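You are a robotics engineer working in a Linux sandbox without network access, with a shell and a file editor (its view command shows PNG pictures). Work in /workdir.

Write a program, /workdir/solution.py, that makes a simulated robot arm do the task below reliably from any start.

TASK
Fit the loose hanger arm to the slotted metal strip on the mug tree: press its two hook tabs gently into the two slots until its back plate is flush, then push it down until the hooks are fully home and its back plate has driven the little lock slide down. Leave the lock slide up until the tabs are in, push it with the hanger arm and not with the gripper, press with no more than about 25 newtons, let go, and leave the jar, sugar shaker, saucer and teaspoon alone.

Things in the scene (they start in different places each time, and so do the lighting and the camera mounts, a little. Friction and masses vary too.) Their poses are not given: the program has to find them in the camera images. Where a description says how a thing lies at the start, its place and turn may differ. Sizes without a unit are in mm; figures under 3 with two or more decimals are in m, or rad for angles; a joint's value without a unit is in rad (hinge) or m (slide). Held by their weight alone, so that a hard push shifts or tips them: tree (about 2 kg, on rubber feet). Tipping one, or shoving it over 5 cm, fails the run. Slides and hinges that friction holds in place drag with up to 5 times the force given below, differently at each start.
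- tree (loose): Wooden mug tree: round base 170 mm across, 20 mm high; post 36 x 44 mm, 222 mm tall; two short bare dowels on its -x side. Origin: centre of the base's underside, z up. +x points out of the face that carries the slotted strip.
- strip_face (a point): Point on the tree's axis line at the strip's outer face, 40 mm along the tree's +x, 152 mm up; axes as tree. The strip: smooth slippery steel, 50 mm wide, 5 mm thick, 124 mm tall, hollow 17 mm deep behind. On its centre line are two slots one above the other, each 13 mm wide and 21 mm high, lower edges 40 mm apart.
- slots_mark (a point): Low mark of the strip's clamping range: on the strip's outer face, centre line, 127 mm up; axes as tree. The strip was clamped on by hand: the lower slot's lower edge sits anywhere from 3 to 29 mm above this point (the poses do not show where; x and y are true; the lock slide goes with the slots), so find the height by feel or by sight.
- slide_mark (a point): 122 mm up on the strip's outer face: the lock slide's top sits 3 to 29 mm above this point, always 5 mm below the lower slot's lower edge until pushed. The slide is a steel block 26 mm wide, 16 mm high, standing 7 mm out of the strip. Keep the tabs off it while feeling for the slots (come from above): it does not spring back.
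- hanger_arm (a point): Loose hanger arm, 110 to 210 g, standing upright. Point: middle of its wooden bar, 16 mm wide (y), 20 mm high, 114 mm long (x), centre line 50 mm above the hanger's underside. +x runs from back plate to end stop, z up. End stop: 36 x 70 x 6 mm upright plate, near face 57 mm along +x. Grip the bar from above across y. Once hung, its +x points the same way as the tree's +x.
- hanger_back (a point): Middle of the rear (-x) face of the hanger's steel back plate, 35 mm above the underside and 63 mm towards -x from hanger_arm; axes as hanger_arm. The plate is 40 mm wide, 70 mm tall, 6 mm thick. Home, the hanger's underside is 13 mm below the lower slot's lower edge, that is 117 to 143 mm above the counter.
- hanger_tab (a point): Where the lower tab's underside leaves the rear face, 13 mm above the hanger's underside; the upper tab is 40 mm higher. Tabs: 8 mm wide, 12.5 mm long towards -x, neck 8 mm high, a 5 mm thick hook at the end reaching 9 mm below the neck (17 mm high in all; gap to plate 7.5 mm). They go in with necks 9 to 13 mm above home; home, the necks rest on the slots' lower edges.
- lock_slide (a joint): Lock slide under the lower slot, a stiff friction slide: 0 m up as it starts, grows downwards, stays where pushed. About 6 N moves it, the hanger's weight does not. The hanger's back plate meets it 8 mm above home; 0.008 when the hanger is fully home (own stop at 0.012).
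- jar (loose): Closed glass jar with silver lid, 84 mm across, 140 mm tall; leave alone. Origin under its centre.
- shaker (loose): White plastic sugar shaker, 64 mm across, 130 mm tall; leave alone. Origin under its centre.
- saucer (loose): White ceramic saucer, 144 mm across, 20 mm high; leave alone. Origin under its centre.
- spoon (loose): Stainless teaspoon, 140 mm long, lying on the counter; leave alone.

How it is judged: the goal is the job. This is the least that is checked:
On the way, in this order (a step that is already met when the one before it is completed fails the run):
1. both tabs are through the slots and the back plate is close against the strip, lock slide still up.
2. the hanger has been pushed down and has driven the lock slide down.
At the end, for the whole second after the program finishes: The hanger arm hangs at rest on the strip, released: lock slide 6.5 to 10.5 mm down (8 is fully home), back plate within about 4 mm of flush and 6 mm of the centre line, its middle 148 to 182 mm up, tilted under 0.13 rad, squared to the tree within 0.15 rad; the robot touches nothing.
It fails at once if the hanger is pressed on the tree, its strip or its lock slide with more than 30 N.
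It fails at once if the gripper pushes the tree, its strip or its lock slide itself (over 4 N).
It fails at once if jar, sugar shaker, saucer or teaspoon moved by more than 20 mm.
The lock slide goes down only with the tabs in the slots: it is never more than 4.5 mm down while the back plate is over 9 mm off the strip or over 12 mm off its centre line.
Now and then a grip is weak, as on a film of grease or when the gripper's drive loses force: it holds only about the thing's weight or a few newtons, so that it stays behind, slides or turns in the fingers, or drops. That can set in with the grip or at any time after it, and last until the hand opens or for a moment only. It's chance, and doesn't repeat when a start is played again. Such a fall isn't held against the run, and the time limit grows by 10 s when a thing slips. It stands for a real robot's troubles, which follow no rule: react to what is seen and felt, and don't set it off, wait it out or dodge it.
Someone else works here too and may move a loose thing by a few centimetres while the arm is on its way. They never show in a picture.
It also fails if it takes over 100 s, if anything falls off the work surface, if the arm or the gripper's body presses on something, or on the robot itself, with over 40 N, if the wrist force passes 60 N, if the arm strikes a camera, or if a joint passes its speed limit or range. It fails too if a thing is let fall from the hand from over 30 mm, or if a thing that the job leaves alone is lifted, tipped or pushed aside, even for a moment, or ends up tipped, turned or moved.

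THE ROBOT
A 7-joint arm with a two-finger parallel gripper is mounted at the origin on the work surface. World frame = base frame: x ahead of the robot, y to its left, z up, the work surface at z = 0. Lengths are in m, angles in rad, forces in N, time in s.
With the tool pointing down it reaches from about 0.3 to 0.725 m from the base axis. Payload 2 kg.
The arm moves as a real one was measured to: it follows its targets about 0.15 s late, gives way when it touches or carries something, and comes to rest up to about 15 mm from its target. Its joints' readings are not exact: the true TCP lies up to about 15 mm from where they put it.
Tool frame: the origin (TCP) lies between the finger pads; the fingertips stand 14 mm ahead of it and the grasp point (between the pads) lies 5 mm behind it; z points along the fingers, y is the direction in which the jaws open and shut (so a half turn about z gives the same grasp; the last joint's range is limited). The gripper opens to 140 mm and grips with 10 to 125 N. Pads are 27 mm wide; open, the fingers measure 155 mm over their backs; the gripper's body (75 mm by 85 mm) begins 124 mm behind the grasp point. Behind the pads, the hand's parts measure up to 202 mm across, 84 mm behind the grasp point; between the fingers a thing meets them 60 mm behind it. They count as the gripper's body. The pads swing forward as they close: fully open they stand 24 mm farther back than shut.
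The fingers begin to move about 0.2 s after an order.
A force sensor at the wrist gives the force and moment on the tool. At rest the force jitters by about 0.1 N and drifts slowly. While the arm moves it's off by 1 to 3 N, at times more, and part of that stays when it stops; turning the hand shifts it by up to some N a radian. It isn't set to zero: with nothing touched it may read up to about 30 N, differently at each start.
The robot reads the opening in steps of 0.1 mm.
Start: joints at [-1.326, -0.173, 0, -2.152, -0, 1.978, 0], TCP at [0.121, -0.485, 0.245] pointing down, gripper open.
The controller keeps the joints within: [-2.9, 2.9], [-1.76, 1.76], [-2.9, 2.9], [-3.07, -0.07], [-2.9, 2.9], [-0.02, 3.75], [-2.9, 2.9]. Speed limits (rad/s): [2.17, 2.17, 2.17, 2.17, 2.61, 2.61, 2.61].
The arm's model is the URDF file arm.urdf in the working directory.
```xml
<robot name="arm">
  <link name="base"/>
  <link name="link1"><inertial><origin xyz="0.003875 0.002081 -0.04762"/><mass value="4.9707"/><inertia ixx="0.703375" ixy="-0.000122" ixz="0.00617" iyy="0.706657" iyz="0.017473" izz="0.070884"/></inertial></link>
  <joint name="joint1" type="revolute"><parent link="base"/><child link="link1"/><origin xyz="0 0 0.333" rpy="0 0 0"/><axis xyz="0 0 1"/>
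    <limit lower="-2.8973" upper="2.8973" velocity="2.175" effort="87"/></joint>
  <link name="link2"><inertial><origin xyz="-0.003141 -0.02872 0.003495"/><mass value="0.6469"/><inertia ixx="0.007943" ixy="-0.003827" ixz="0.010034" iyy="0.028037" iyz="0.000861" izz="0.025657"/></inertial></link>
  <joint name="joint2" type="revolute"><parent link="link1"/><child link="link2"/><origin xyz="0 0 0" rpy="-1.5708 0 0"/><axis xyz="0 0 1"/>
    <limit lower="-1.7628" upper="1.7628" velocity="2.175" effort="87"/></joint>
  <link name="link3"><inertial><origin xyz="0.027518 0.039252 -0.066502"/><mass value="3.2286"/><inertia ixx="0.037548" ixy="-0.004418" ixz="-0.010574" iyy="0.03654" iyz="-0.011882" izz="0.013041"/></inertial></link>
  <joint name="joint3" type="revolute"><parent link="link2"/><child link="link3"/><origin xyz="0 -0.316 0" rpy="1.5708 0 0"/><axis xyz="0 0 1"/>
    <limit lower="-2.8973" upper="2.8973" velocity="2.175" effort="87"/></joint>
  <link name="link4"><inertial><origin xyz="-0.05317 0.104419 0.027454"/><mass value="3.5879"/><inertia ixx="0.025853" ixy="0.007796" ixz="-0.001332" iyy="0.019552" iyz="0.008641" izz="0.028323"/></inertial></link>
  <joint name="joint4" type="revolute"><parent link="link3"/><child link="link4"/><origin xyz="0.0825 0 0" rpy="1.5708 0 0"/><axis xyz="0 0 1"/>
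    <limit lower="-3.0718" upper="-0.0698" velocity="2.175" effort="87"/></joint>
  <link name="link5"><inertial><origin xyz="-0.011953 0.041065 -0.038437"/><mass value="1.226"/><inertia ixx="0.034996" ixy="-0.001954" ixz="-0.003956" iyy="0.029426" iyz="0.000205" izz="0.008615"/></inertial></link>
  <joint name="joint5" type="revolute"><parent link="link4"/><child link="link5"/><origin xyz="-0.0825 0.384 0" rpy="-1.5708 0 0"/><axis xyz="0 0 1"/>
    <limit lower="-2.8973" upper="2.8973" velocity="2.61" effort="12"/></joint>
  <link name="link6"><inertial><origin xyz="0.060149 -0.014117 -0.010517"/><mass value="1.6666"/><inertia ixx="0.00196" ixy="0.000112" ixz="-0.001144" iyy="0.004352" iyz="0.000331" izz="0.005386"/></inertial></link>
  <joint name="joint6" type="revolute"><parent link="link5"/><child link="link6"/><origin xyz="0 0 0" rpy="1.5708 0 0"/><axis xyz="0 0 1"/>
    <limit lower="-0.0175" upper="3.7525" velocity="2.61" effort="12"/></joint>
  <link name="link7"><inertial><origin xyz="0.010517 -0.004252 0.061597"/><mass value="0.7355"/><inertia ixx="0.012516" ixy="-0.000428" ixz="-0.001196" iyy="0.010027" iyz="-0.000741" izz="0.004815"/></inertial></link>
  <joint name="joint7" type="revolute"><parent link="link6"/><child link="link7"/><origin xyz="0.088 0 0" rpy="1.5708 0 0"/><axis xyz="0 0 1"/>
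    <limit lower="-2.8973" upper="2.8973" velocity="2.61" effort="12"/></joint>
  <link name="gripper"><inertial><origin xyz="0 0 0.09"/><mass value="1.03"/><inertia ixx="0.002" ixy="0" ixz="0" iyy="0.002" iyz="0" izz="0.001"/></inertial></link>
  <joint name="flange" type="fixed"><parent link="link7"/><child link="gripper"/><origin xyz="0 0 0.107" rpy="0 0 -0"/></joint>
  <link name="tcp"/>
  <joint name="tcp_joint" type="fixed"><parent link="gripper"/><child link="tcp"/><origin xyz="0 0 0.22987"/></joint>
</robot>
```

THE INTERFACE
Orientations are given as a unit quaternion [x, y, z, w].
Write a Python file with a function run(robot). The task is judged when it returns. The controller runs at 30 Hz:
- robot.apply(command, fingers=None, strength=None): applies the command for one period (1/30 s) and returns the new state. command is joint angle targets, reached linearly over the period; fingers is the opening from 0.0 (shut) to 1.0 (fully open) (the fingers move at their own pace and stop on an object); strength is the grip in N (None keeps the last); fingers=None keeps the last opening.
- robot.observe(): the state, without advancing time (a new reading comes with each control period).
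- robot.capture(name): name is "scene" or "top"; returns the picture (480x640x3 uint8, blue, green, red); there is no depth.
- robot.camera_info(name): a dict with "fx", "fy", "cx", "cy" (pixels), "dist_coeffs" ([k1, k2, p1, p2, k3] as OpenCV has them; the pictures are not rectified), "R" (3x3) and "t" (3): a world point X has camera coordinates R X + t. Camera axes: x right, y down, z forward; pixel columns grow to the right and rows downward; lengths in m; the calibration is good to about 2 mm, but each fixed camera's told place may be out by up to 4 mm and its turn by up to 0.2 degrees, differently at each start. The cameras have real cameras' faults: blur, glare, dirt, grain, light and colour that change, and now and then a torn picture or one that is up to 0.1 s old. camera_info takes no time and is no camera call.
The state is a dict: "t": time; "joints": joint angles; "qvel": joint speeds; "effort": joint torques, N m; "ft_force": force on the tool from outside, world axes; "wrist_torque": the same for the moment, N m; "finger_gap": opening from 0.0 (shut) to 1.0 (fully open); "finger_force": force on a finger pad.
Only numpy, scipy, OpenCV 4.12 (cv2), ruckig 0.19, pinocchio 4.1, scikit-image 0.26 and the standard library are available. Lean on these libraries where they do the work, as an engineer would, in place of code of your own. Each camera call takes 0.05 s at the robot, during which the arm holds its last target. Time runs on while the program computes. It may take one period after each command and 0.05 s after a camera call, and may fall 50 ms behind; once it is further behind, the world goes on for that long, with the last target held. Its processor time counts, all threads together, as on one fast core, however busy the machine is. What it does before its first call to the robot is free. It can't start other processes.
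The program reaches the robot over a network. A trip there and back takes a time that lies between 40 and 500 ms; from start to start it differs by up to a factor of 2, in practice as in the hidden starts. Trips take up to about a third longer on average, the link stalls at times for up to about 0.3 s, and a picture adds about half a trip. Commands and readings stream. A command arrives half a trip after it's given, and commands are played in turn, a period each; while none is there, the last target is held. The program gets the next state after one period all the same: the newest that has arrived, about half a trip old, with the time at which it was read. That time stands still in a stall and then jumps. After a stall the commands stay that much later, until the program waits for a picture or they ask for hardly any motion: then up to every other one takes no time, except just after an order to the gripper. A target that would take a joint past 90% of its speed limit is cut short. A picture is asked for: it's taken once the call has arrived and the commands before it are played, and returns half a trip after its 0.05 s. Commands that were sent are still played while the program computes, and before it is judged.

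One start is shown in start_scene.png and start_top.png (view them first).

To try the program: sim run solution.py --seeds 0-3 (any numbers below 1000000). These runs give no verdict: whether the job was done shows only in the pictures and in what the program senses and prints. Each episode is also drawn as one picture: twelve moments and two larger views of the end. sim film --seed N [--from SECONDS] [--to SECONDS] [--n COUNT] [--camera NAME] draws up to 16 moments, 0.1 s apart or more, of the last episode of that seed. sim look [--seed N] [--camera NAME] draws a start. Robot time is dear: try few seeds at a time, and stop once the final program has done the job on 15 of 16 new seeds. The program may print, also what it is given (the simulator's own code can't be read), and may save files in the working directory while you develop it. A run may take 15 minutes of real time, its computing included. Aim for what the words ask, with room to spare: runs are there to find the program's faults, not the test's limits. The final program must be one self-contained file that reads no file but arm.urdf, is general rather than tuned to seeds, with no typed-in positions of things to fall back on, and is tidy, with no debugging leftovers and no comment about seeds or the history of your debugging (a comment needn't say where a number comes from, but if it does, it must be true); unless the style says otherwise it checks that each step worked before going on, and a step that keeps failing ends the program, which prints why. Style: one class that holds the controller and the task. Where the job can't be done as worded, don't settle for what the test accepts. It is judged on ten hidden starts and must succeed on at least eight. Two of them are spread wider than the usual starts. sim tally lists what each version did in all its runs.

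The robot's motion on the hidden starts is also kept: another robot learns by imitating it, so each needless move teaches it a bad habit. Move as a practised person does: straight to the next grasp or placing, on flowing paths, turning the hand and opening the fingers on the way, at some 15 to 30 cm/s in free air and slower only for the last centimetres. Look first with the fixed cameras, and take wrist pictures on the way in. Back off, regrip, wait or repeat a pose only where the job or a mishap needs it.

View /workdir/start_scene.png

View /workdir/start_top.png

```bash
cd /workdir; ls -la; sim --help; sim run --help; sim look --help; sim film --help; nproc; python3 --version
```

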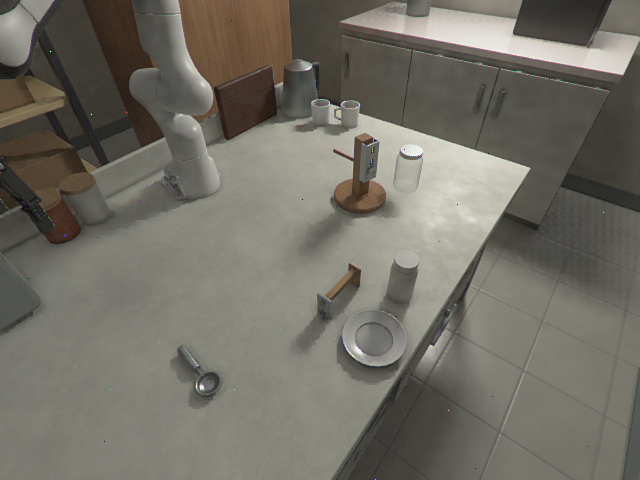

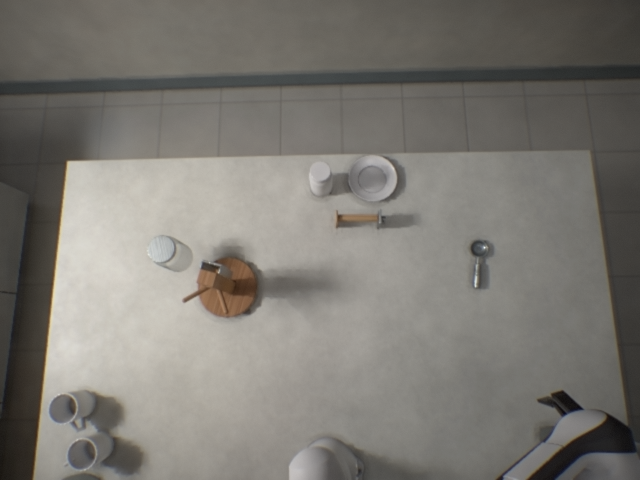

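```text
total 728
drwxr-xr-x  3 agent agent   4096 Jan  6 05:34 .
drwxr-xr-x 23 root  root    4096 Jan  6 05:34 ..
-rw-r--r--  1 agent agent   3564 Jan  1  1970 arm.urdf
drwxr-xr-x  2 agent agent   4096 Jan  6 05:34 pics
-rw-r--r--  1 agent agent 426284 Jan  1  1970 start_scene.png
-rw-r--r--  1 agent agent 297675 Jan  1  1970 start_top.png
usage: sim [-h] {run,look,film,tally} ...

positional arguments:
  {run,look,film,tally}

options:
  -h, --help            show this help message and exit
usage: sim run [-h] [--seeds SEEDS] [--film] program

positional arguments:
  program

options:
  -h, --help     show this help message and exit
  --seeds SEEDS
  --film
usage: sim look [-h] [--seed SEED] [--camera CAMERA]

options:
  -h, --help       show this help message and exit
  --seed SEED
  --camera CAMERA
usage: sim film [-h] [--seed SEED] [--from START] [--to STOP] [--n N]
                [--camera CAMERA]

options:
  -h, --help       show this help message and exit
  --seed SEED
  --from START
  --to STOP
  --n N
  --camera CAMERA
4
Python 3.13.15
```

```bash
cd /workdir; ls pics; time sim look --seed 1; sim look --seed 1 --camera top; ls -la pics .; sim tally; cat arm.urdf | head -5; pip list 2>/dev/null
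```

```text
picture: /workdir/pics/look_1.png
picture: /workdir/pics/look_2.png
.:
total 728
drwxr-xr-x  3 agent agent   4096 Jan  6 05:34 .
drwxr-xr-x 23 root  root    4096 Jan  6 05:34 ..
-rw-r--r--  1 agent agent   3564 Jan  1  1970 arm.urdf
drwxr-xr-x  2 agent agent   4096 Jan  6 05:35 pics
-rw-r--r--  1 agent agent 426284 Jan  1  1970 start_scene.png
-rw-r--r--  1 agent agent 297675 Jan  1  1970 start_top.png

pics:
total 708
drwxr-xr-x 2 agent agent   4096 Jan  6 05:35 .
drwxr-xr-x 3 agent agent   4096 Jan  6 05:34 ..
-rw-r--r-- 1 agent agent 413344 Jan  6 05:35 look_1.png
-rw-r--r-- 1 agent agent 299346 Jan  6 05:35 look_2.png
no runs yet
<robot name="arm">
  <link name="base"/>
  <link name="link1"><inertial><origin xyz="0.003875 0.002081 -0.04762"/><mass value="4.9707"/><inertia ixx="0.703375" ixy="-0.000122" ixz="0.00617" iyy="0.706657" iyz="0.017473" izz="0.070884"/></inertial></link>
  <joint name="joint1" type="revolute"><parent link="base"/><child link="link1"/><origin xyz="0 0 0.333" rpy="0 0 0"/><axis xyz="0 0 1"/>
    <limit lower="-2.8973" upper="2.8973" velocity="2.175" effort="87"/></joint>

real	0m4.249s
user	0m0.031s
sys	0m0.000s
```

```bash
cd /workdir; mkdir -p dev data; cat > dev/grab.py <<'EOF'
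import numpy as np, cv2, json, time, os, glob
def run(robot):
    n=len(glob.glob('data/g*_info.json'))
    tag='data/g%03d'%n
    info={c:{k:np.asarray(v).tolist() for k,v in robot.camera_info(c).items()} for c in('scene','top')}
    s=robot.observe(); print(s)
    for i in range(3):
        for c in('scene','top'):
            im=robot.capture(c); cv2.imwrite(f'{tag}_{c}{i}.png',im)
            print(c,robot.observe()['t'])
    info['q']=list(map(float,s['joints']))
    json.dump(info,open(tag+'_info.json','w'))
    print(tag,info)
EOF
time sim run dev/grab.py --seeds 0-0; ls data
```

View /workdir/pics/look_1.png

View /workdir/pics/look_2.png

```text
seed 0: ran (2.63 s)
  peaks (forces smoothed over 0.04 s; joint_speed as a share of its limit): {'wrist_N': 0.08, 'joint_speed': 0.0}
  printed:
    {'t': 0.0, 'joints': array([-1.32600168e+00, -1.72899163e-01,  6.30288438e-06, -2.15176122e+00,
           -3.89495087e-08,  1.97837730e+00,  3.39587757e-06]), 'qvel': array([-0.00260443, -0.00107146, -0.00242072,  0.00015012,  0.00090821,
            0.00420486,  0.00026523]), 'effort': array([-6.96203300e-03, -2.57826015e+01, -2.04066291e-01,  2.39790727e+01,
            6.50534155e-01,  2.59082640e+00,  4.83997578e-02]), 'ft_force': array([ 2.18197438,  4.03732135, -6.75253402]), 'wrist_torque': array([ 0.13490712, -0.00799242,  0.03639095]), 'finger_force': 0.0, 'finger_gap': 0.9996785714285713}
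    scene 0.1667
    top 0.3833
    scene 0.6167
    top 0.8333
    scene 1.05
    top 1.275
    data/g000 {'scene': {'fx': 366.35, 'fy': 366.46, 'cx': 321.98, 'cy': 233.03, 'dist_coeffs': [-0.0326, 0.03686, -0.00016, -0.00024, -0.01284], 'R': [[0.804084077220448, 0.5945145618478038, 0.0011101853241801904], [0.4245214974781467, -0.572858242872943, -0.7011525738036165], [-0.4162094363892438, 0.5642569178339225, -0.7130104036668117]], 't': [-0.4503006658569257, -0.1670256154904894, 1.244678315367875]}, 'top': {'fx': 435.75, 'fy': 434.58, 'cx': 321.75, 'cy': 248.39, 'dist_coeffs': [-0.05182, 0.05373, 0.00024, 0.00125, -0.01751], 'R': [[-0.024460580226995855, -0.9996986210838122, -0.0020849503790493547], [-0.9784806122064924, 0.024368743113854934, -0.2048947434539474], [0.2048838001184249, -0.002971760787032632, -0.9787817923760423]], 't': [0.0020068946197496986, 0.5787231273854874, 1.128496540245847]}, 'q': [-1.3260016796897005, -0.17289916313265402, 6.302884384106321e-06, -2.1517612215876487, -3.894950872451741e-08, 1.9783773045504691, 3.3958775730500086e-06]}
1 run
g000_info.json
g000_scene0.png
g000_scene1.png
g000_scene2.png
g000_top0.png
g000_top1.png
g000_top2.png

real	0m7.757s
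user	0m0.021s
sys	0m0.009s
```

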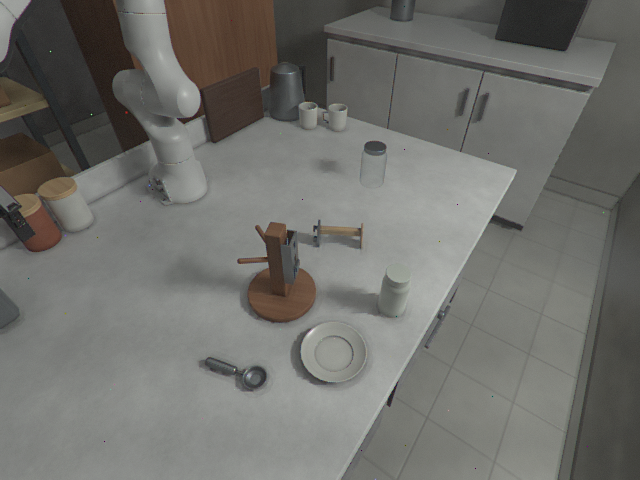

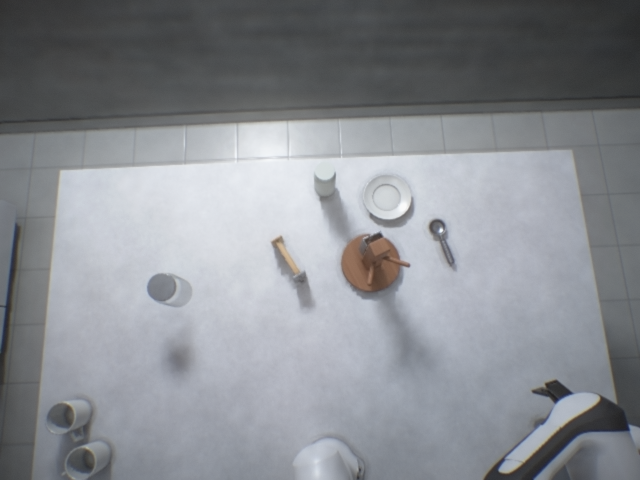

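```bash
cd /workdir; mkdir -p looks; for s in $(seq 2 25); do for c in scene top; do p=$(sim look --seed $s --camera $c | sed 's/picture: //'); mv $p looks/${s}_$c.png; done; done
cat > dev/mont.py <<'EOF'
import cv2,numpy as np
for c,(x0,x1,y0,y1) in (('top',(100,540,130,400)),('scene',(130,570,110,420))):
  for k in range(2):
    ims=[cv2.imread(f'looks/{s}_{c}.png')[y0:y1,x0:x1].copy() for s in range(2+12*k,14+12*k)]
    for i,im in enumerate(ims): cv2.putText(im,str(2+12*k+i),(5,20),0,0.7,(0,0,255),2)
    cv2.imwrite(f'pics/m_{c}{k}.png',np.vstack([np.hstack(ims[i*4:i*4+4]) for i in range(3)]))
EOF
python3 dev/mont.py
```

View /workdir/pics/m_top0.png

View /workdir/pics/m_scene0.png

View /workdir/pics/m_top1.png

View /workdir/pics/m_scene1.png

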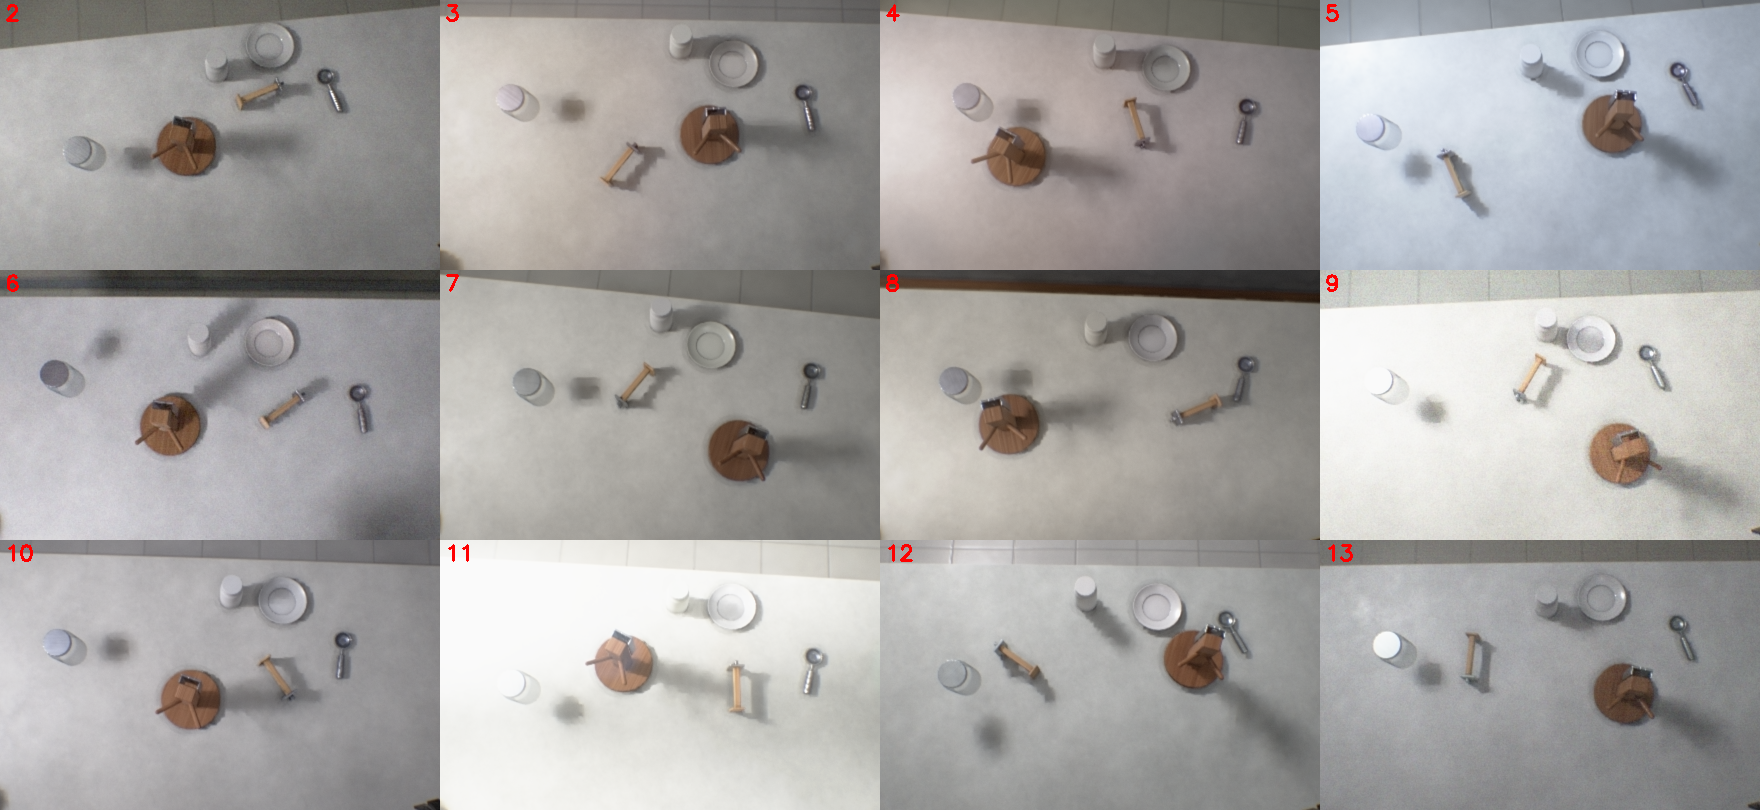

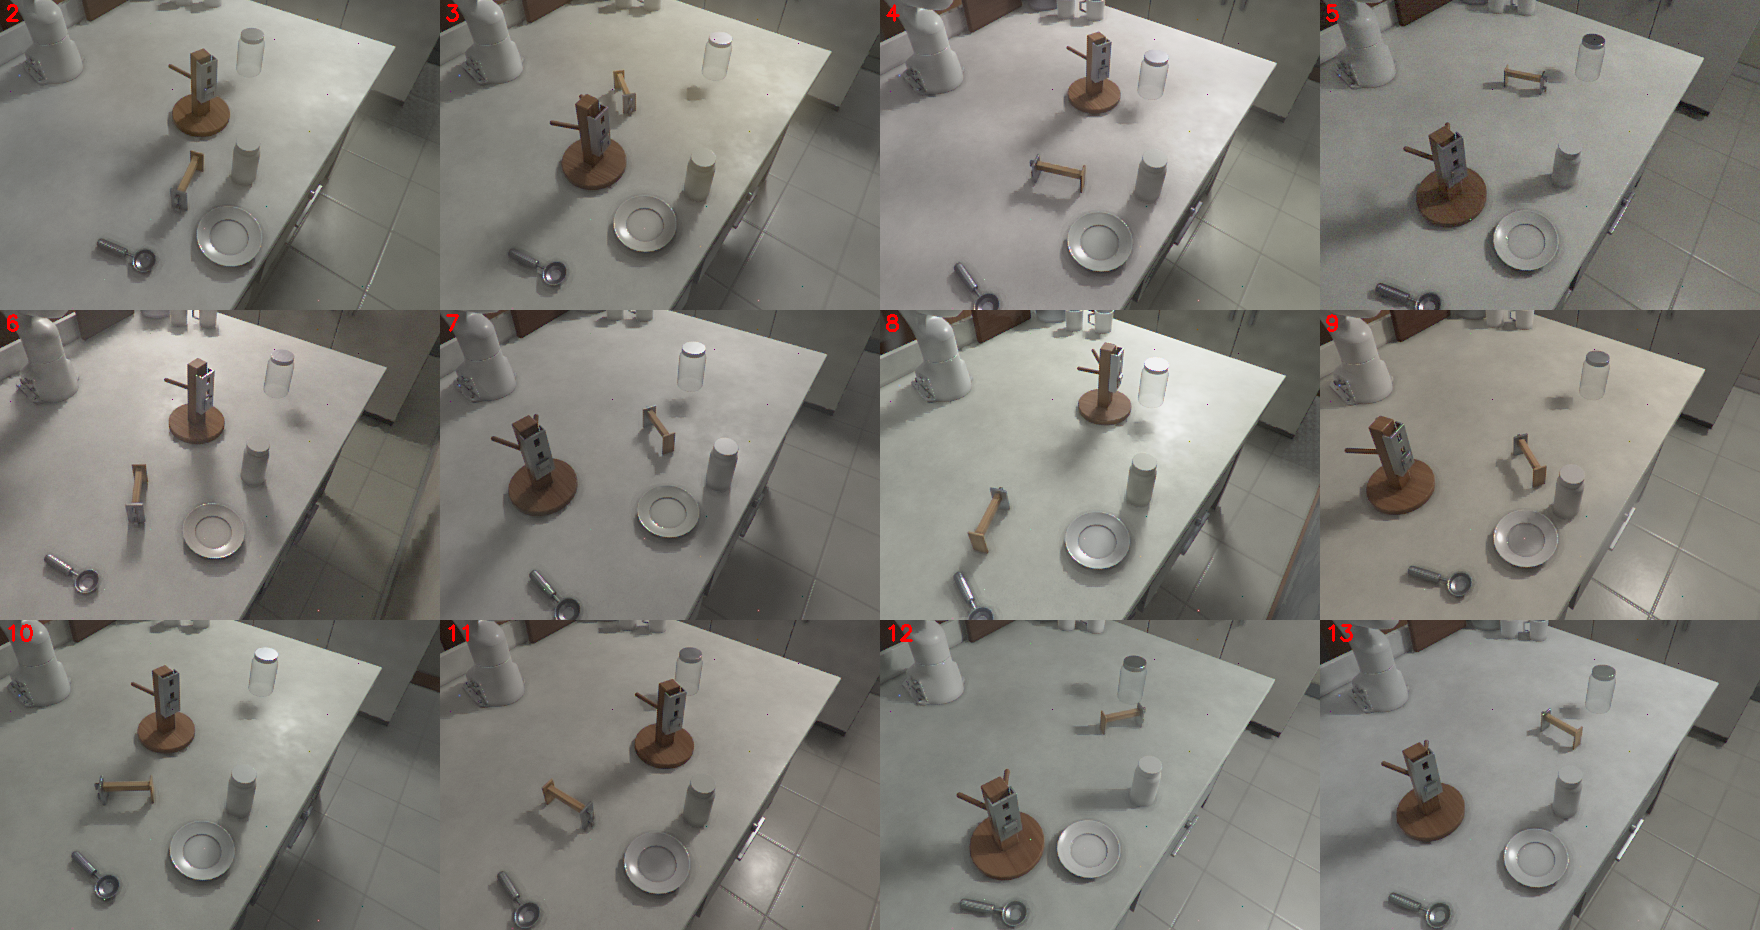

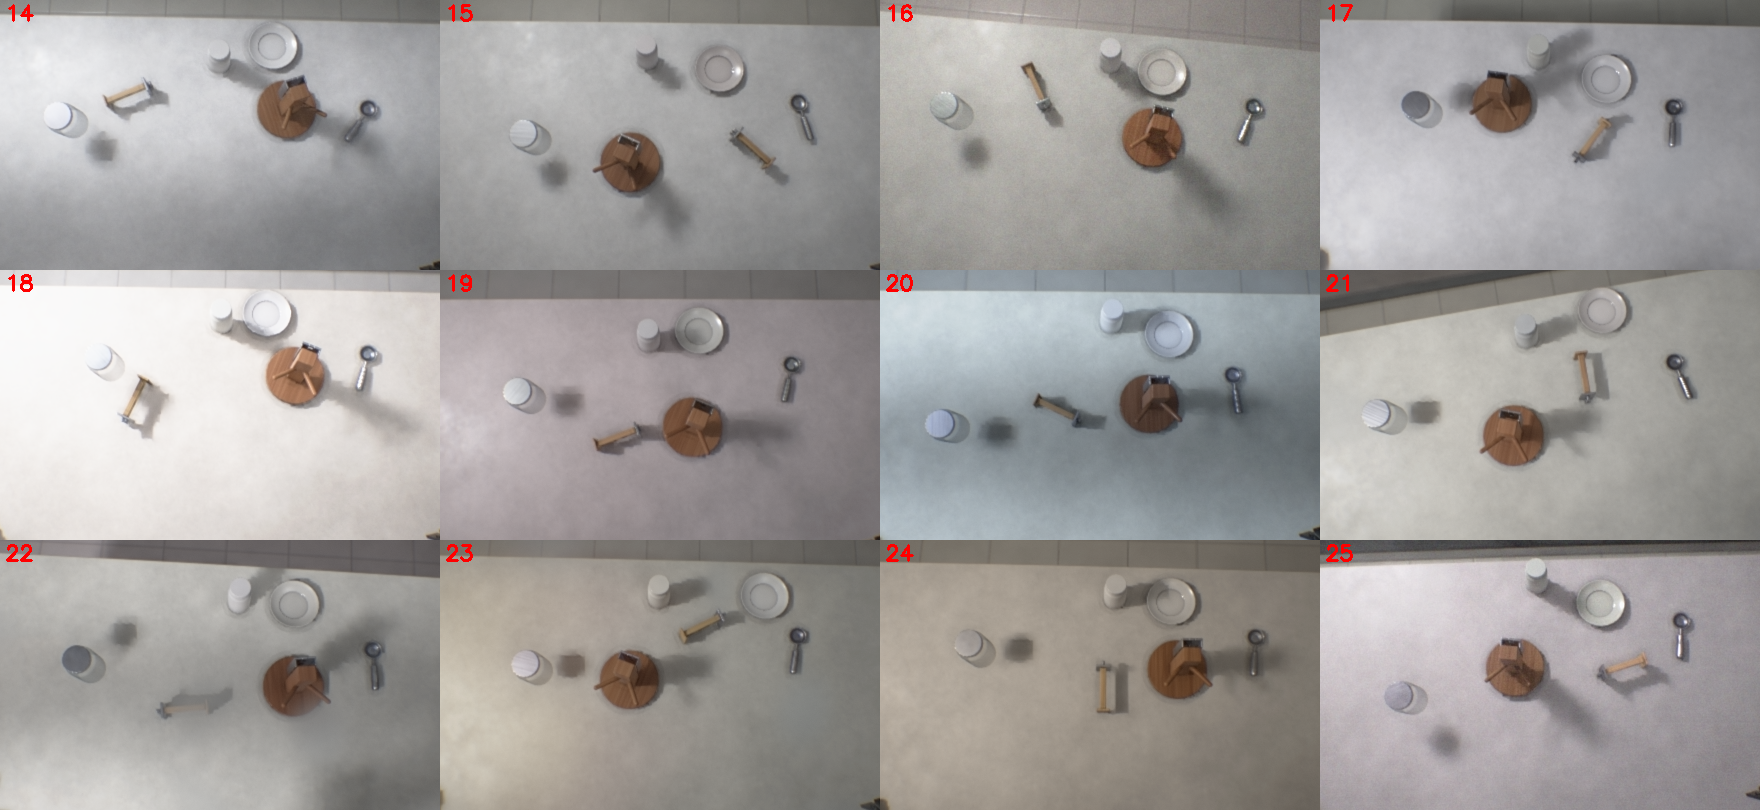

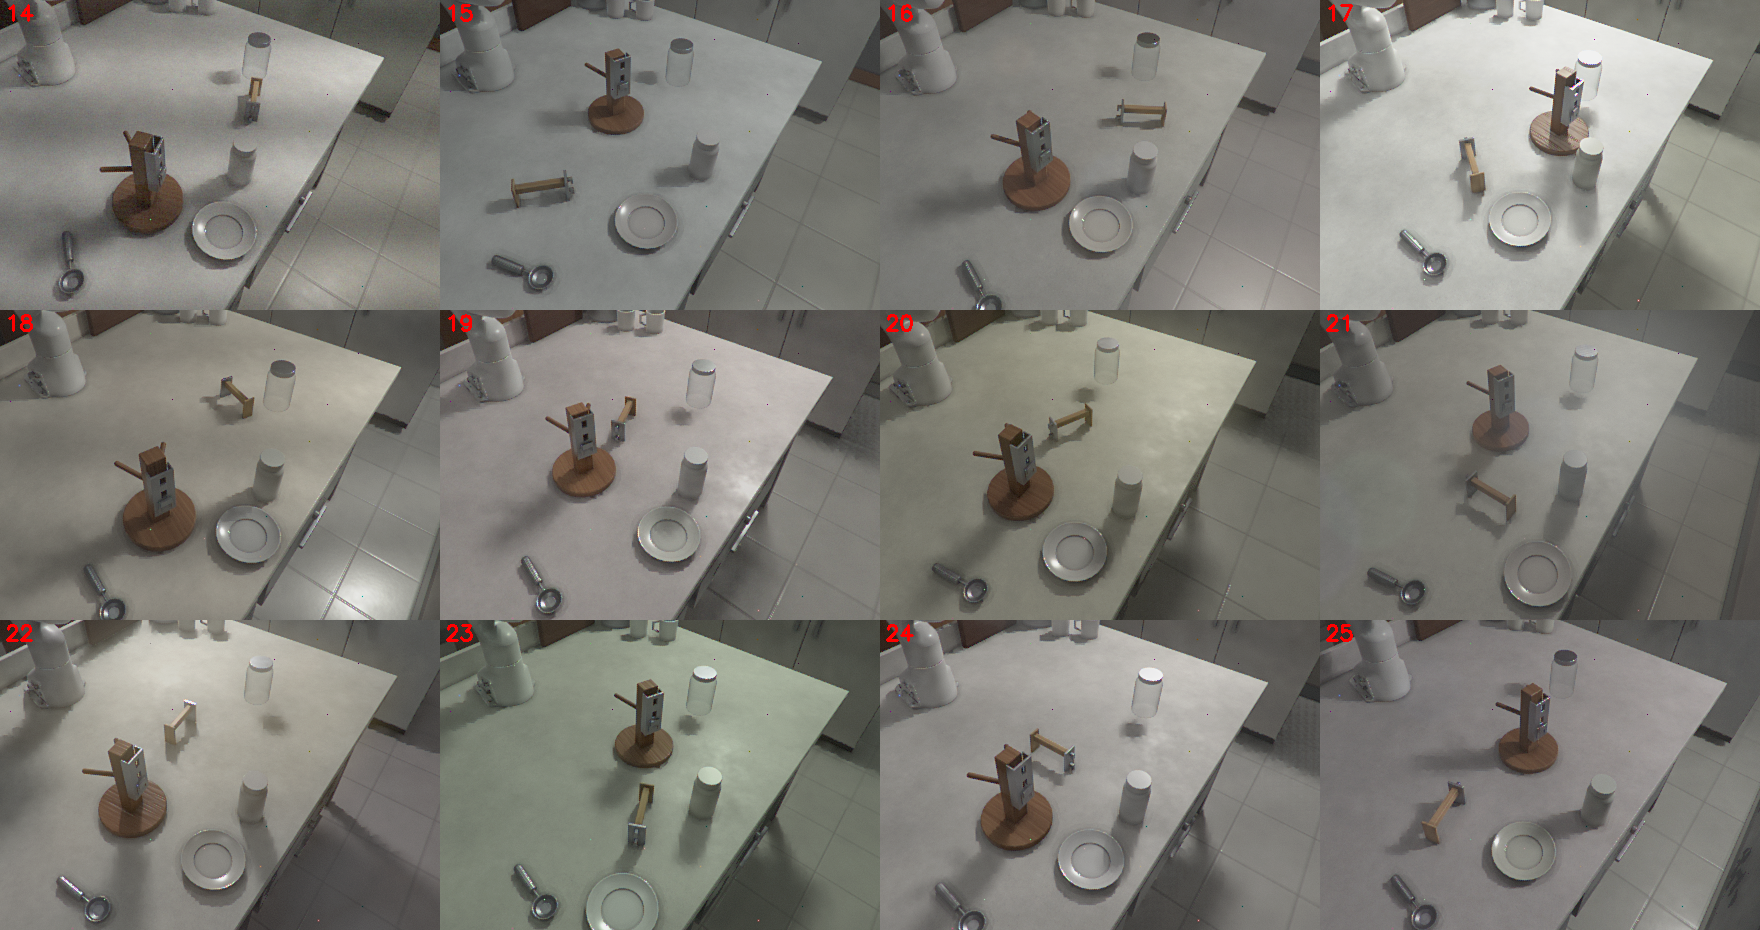

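```bash
cd /workdir; cat > dev/grab.py <<'EOF'
import numpy as np, cv2, json, time, os, glob
def run(robot):
    info={c:{k:np.asarray(v).tolist() for k,v in robot.camera_info(c).items()} for c in('scene','top')}
    tag='data/h%08d'%int(abs(info['scene']['t'][0])*1e8)
    for c in('scene','top'):
        im=robot.capture(c); cv2.imwrite(f'{tag}_{c}0.png',im)
    json.dump(info,open(tag+'_info.json','w'))
    print(tag,robot.observe()['t'])
EOF
sim run dev/grab.py --seeds 1-25 | grep -E "^seed|data/" | paste - - | tee dev/tags.txt
python3 - <<'EOF'
import re,os
for l in open('/workdir/dev/tags.txt'):
    s=int(re.search(r'seed (\d+)',l)[1]); t=re.search(r'data/h\d+',l)[0]
    for suf in('_scene0.png','_top0.png','_info.json'): os.rename('/workdir/'+t+suf,'/workdir/data/g%03d'%s+suf)
import cv2,numpy as np
def crop(f,x,y,w=70,z=6): 
    im=cv2.imread(f); return cv2.resize(im[y-w:y+w,x-w:x+w],None,fx=z,fy=z,interpolation=cv2.INTER_CUBIC)
d='/workdir/data/'
cv2.imwrite('/workdir/pics/z.png',np.vstack([np.hstack([crop(d+'g012_scene0.png',252,295,z=5),crop(d+'g007_scene0.png',230,265,z=5),crop(d+'g015_scene0.png',235,295,z=5)]),np.hstack([crop(d+'g012_top0.png',415,245,z=5),crop(d+'g007_top0.png',400,305,z=5),crop(d+'g015_top0.png',410,280,z=5)])]))
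EOF
```

View /workdir/pics/z.png

```text
seed 1: ran (1.74 s)	    data/h46134596 0.3917
seed 2: ran (1.9 s)	    data/h44890615 0.5167
seed 3: ran (1.72 s)	    data/h44872405 0.3667
seed 4: ran (1.74 s)	    data/h44307292 0.3833
seed 5: ran (1.93 s)	    data/h46721275 0.55
seed 6: ran (1.97 s)	    data/h46053186 0.575
seed 7: ran (1.97 s)	    data/h46209786 0.5667
seed 8: ran (1.81 s)	    data/h42343990 0.4417
seed 9: ran (1.7 s)	    data/h47594499 0.35
seed 10: ran (1.87 s)	    data/h48555413 0.4917
seed 11: ran (1.93 s)	    data/h43209946 0.5417
seed 12: ran (1.8 s)	    data/h44652054 0.4333
seed 13: ran (1.77 s)	    data/h43328644 0.4083
seed 14: ran (1.74 s)	    data/h47165599 0.3833
seed 15: ran (1.93 s)	    data/h47383335 0.55
seed 16: ran (1.72 s)	    data/h47178908 0.3667
seed 17: ran (1.87 s)	    data/h44215835 0.4917
seed 18: ran (1.8 s)	    data/h43995379 0.4333
seed 19: ran (1.71 s)	    data/h44670138 0.3583
seed 20: ran (1.78 s)	    data/h48640269 0.425
seed 21: ran (1.74 s)	    data/h48017514 0.3833
seed 22: ran (1.75 s)	    data/h44166142 0.3917
seed 23: ran (1.92 s)	    data/h41127183 0.5417
seed 24: ran (1.87 s)	    data/h46110057 0.475
seed 25: ran (1.75 s)	    data/h41928368 0.3917
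```

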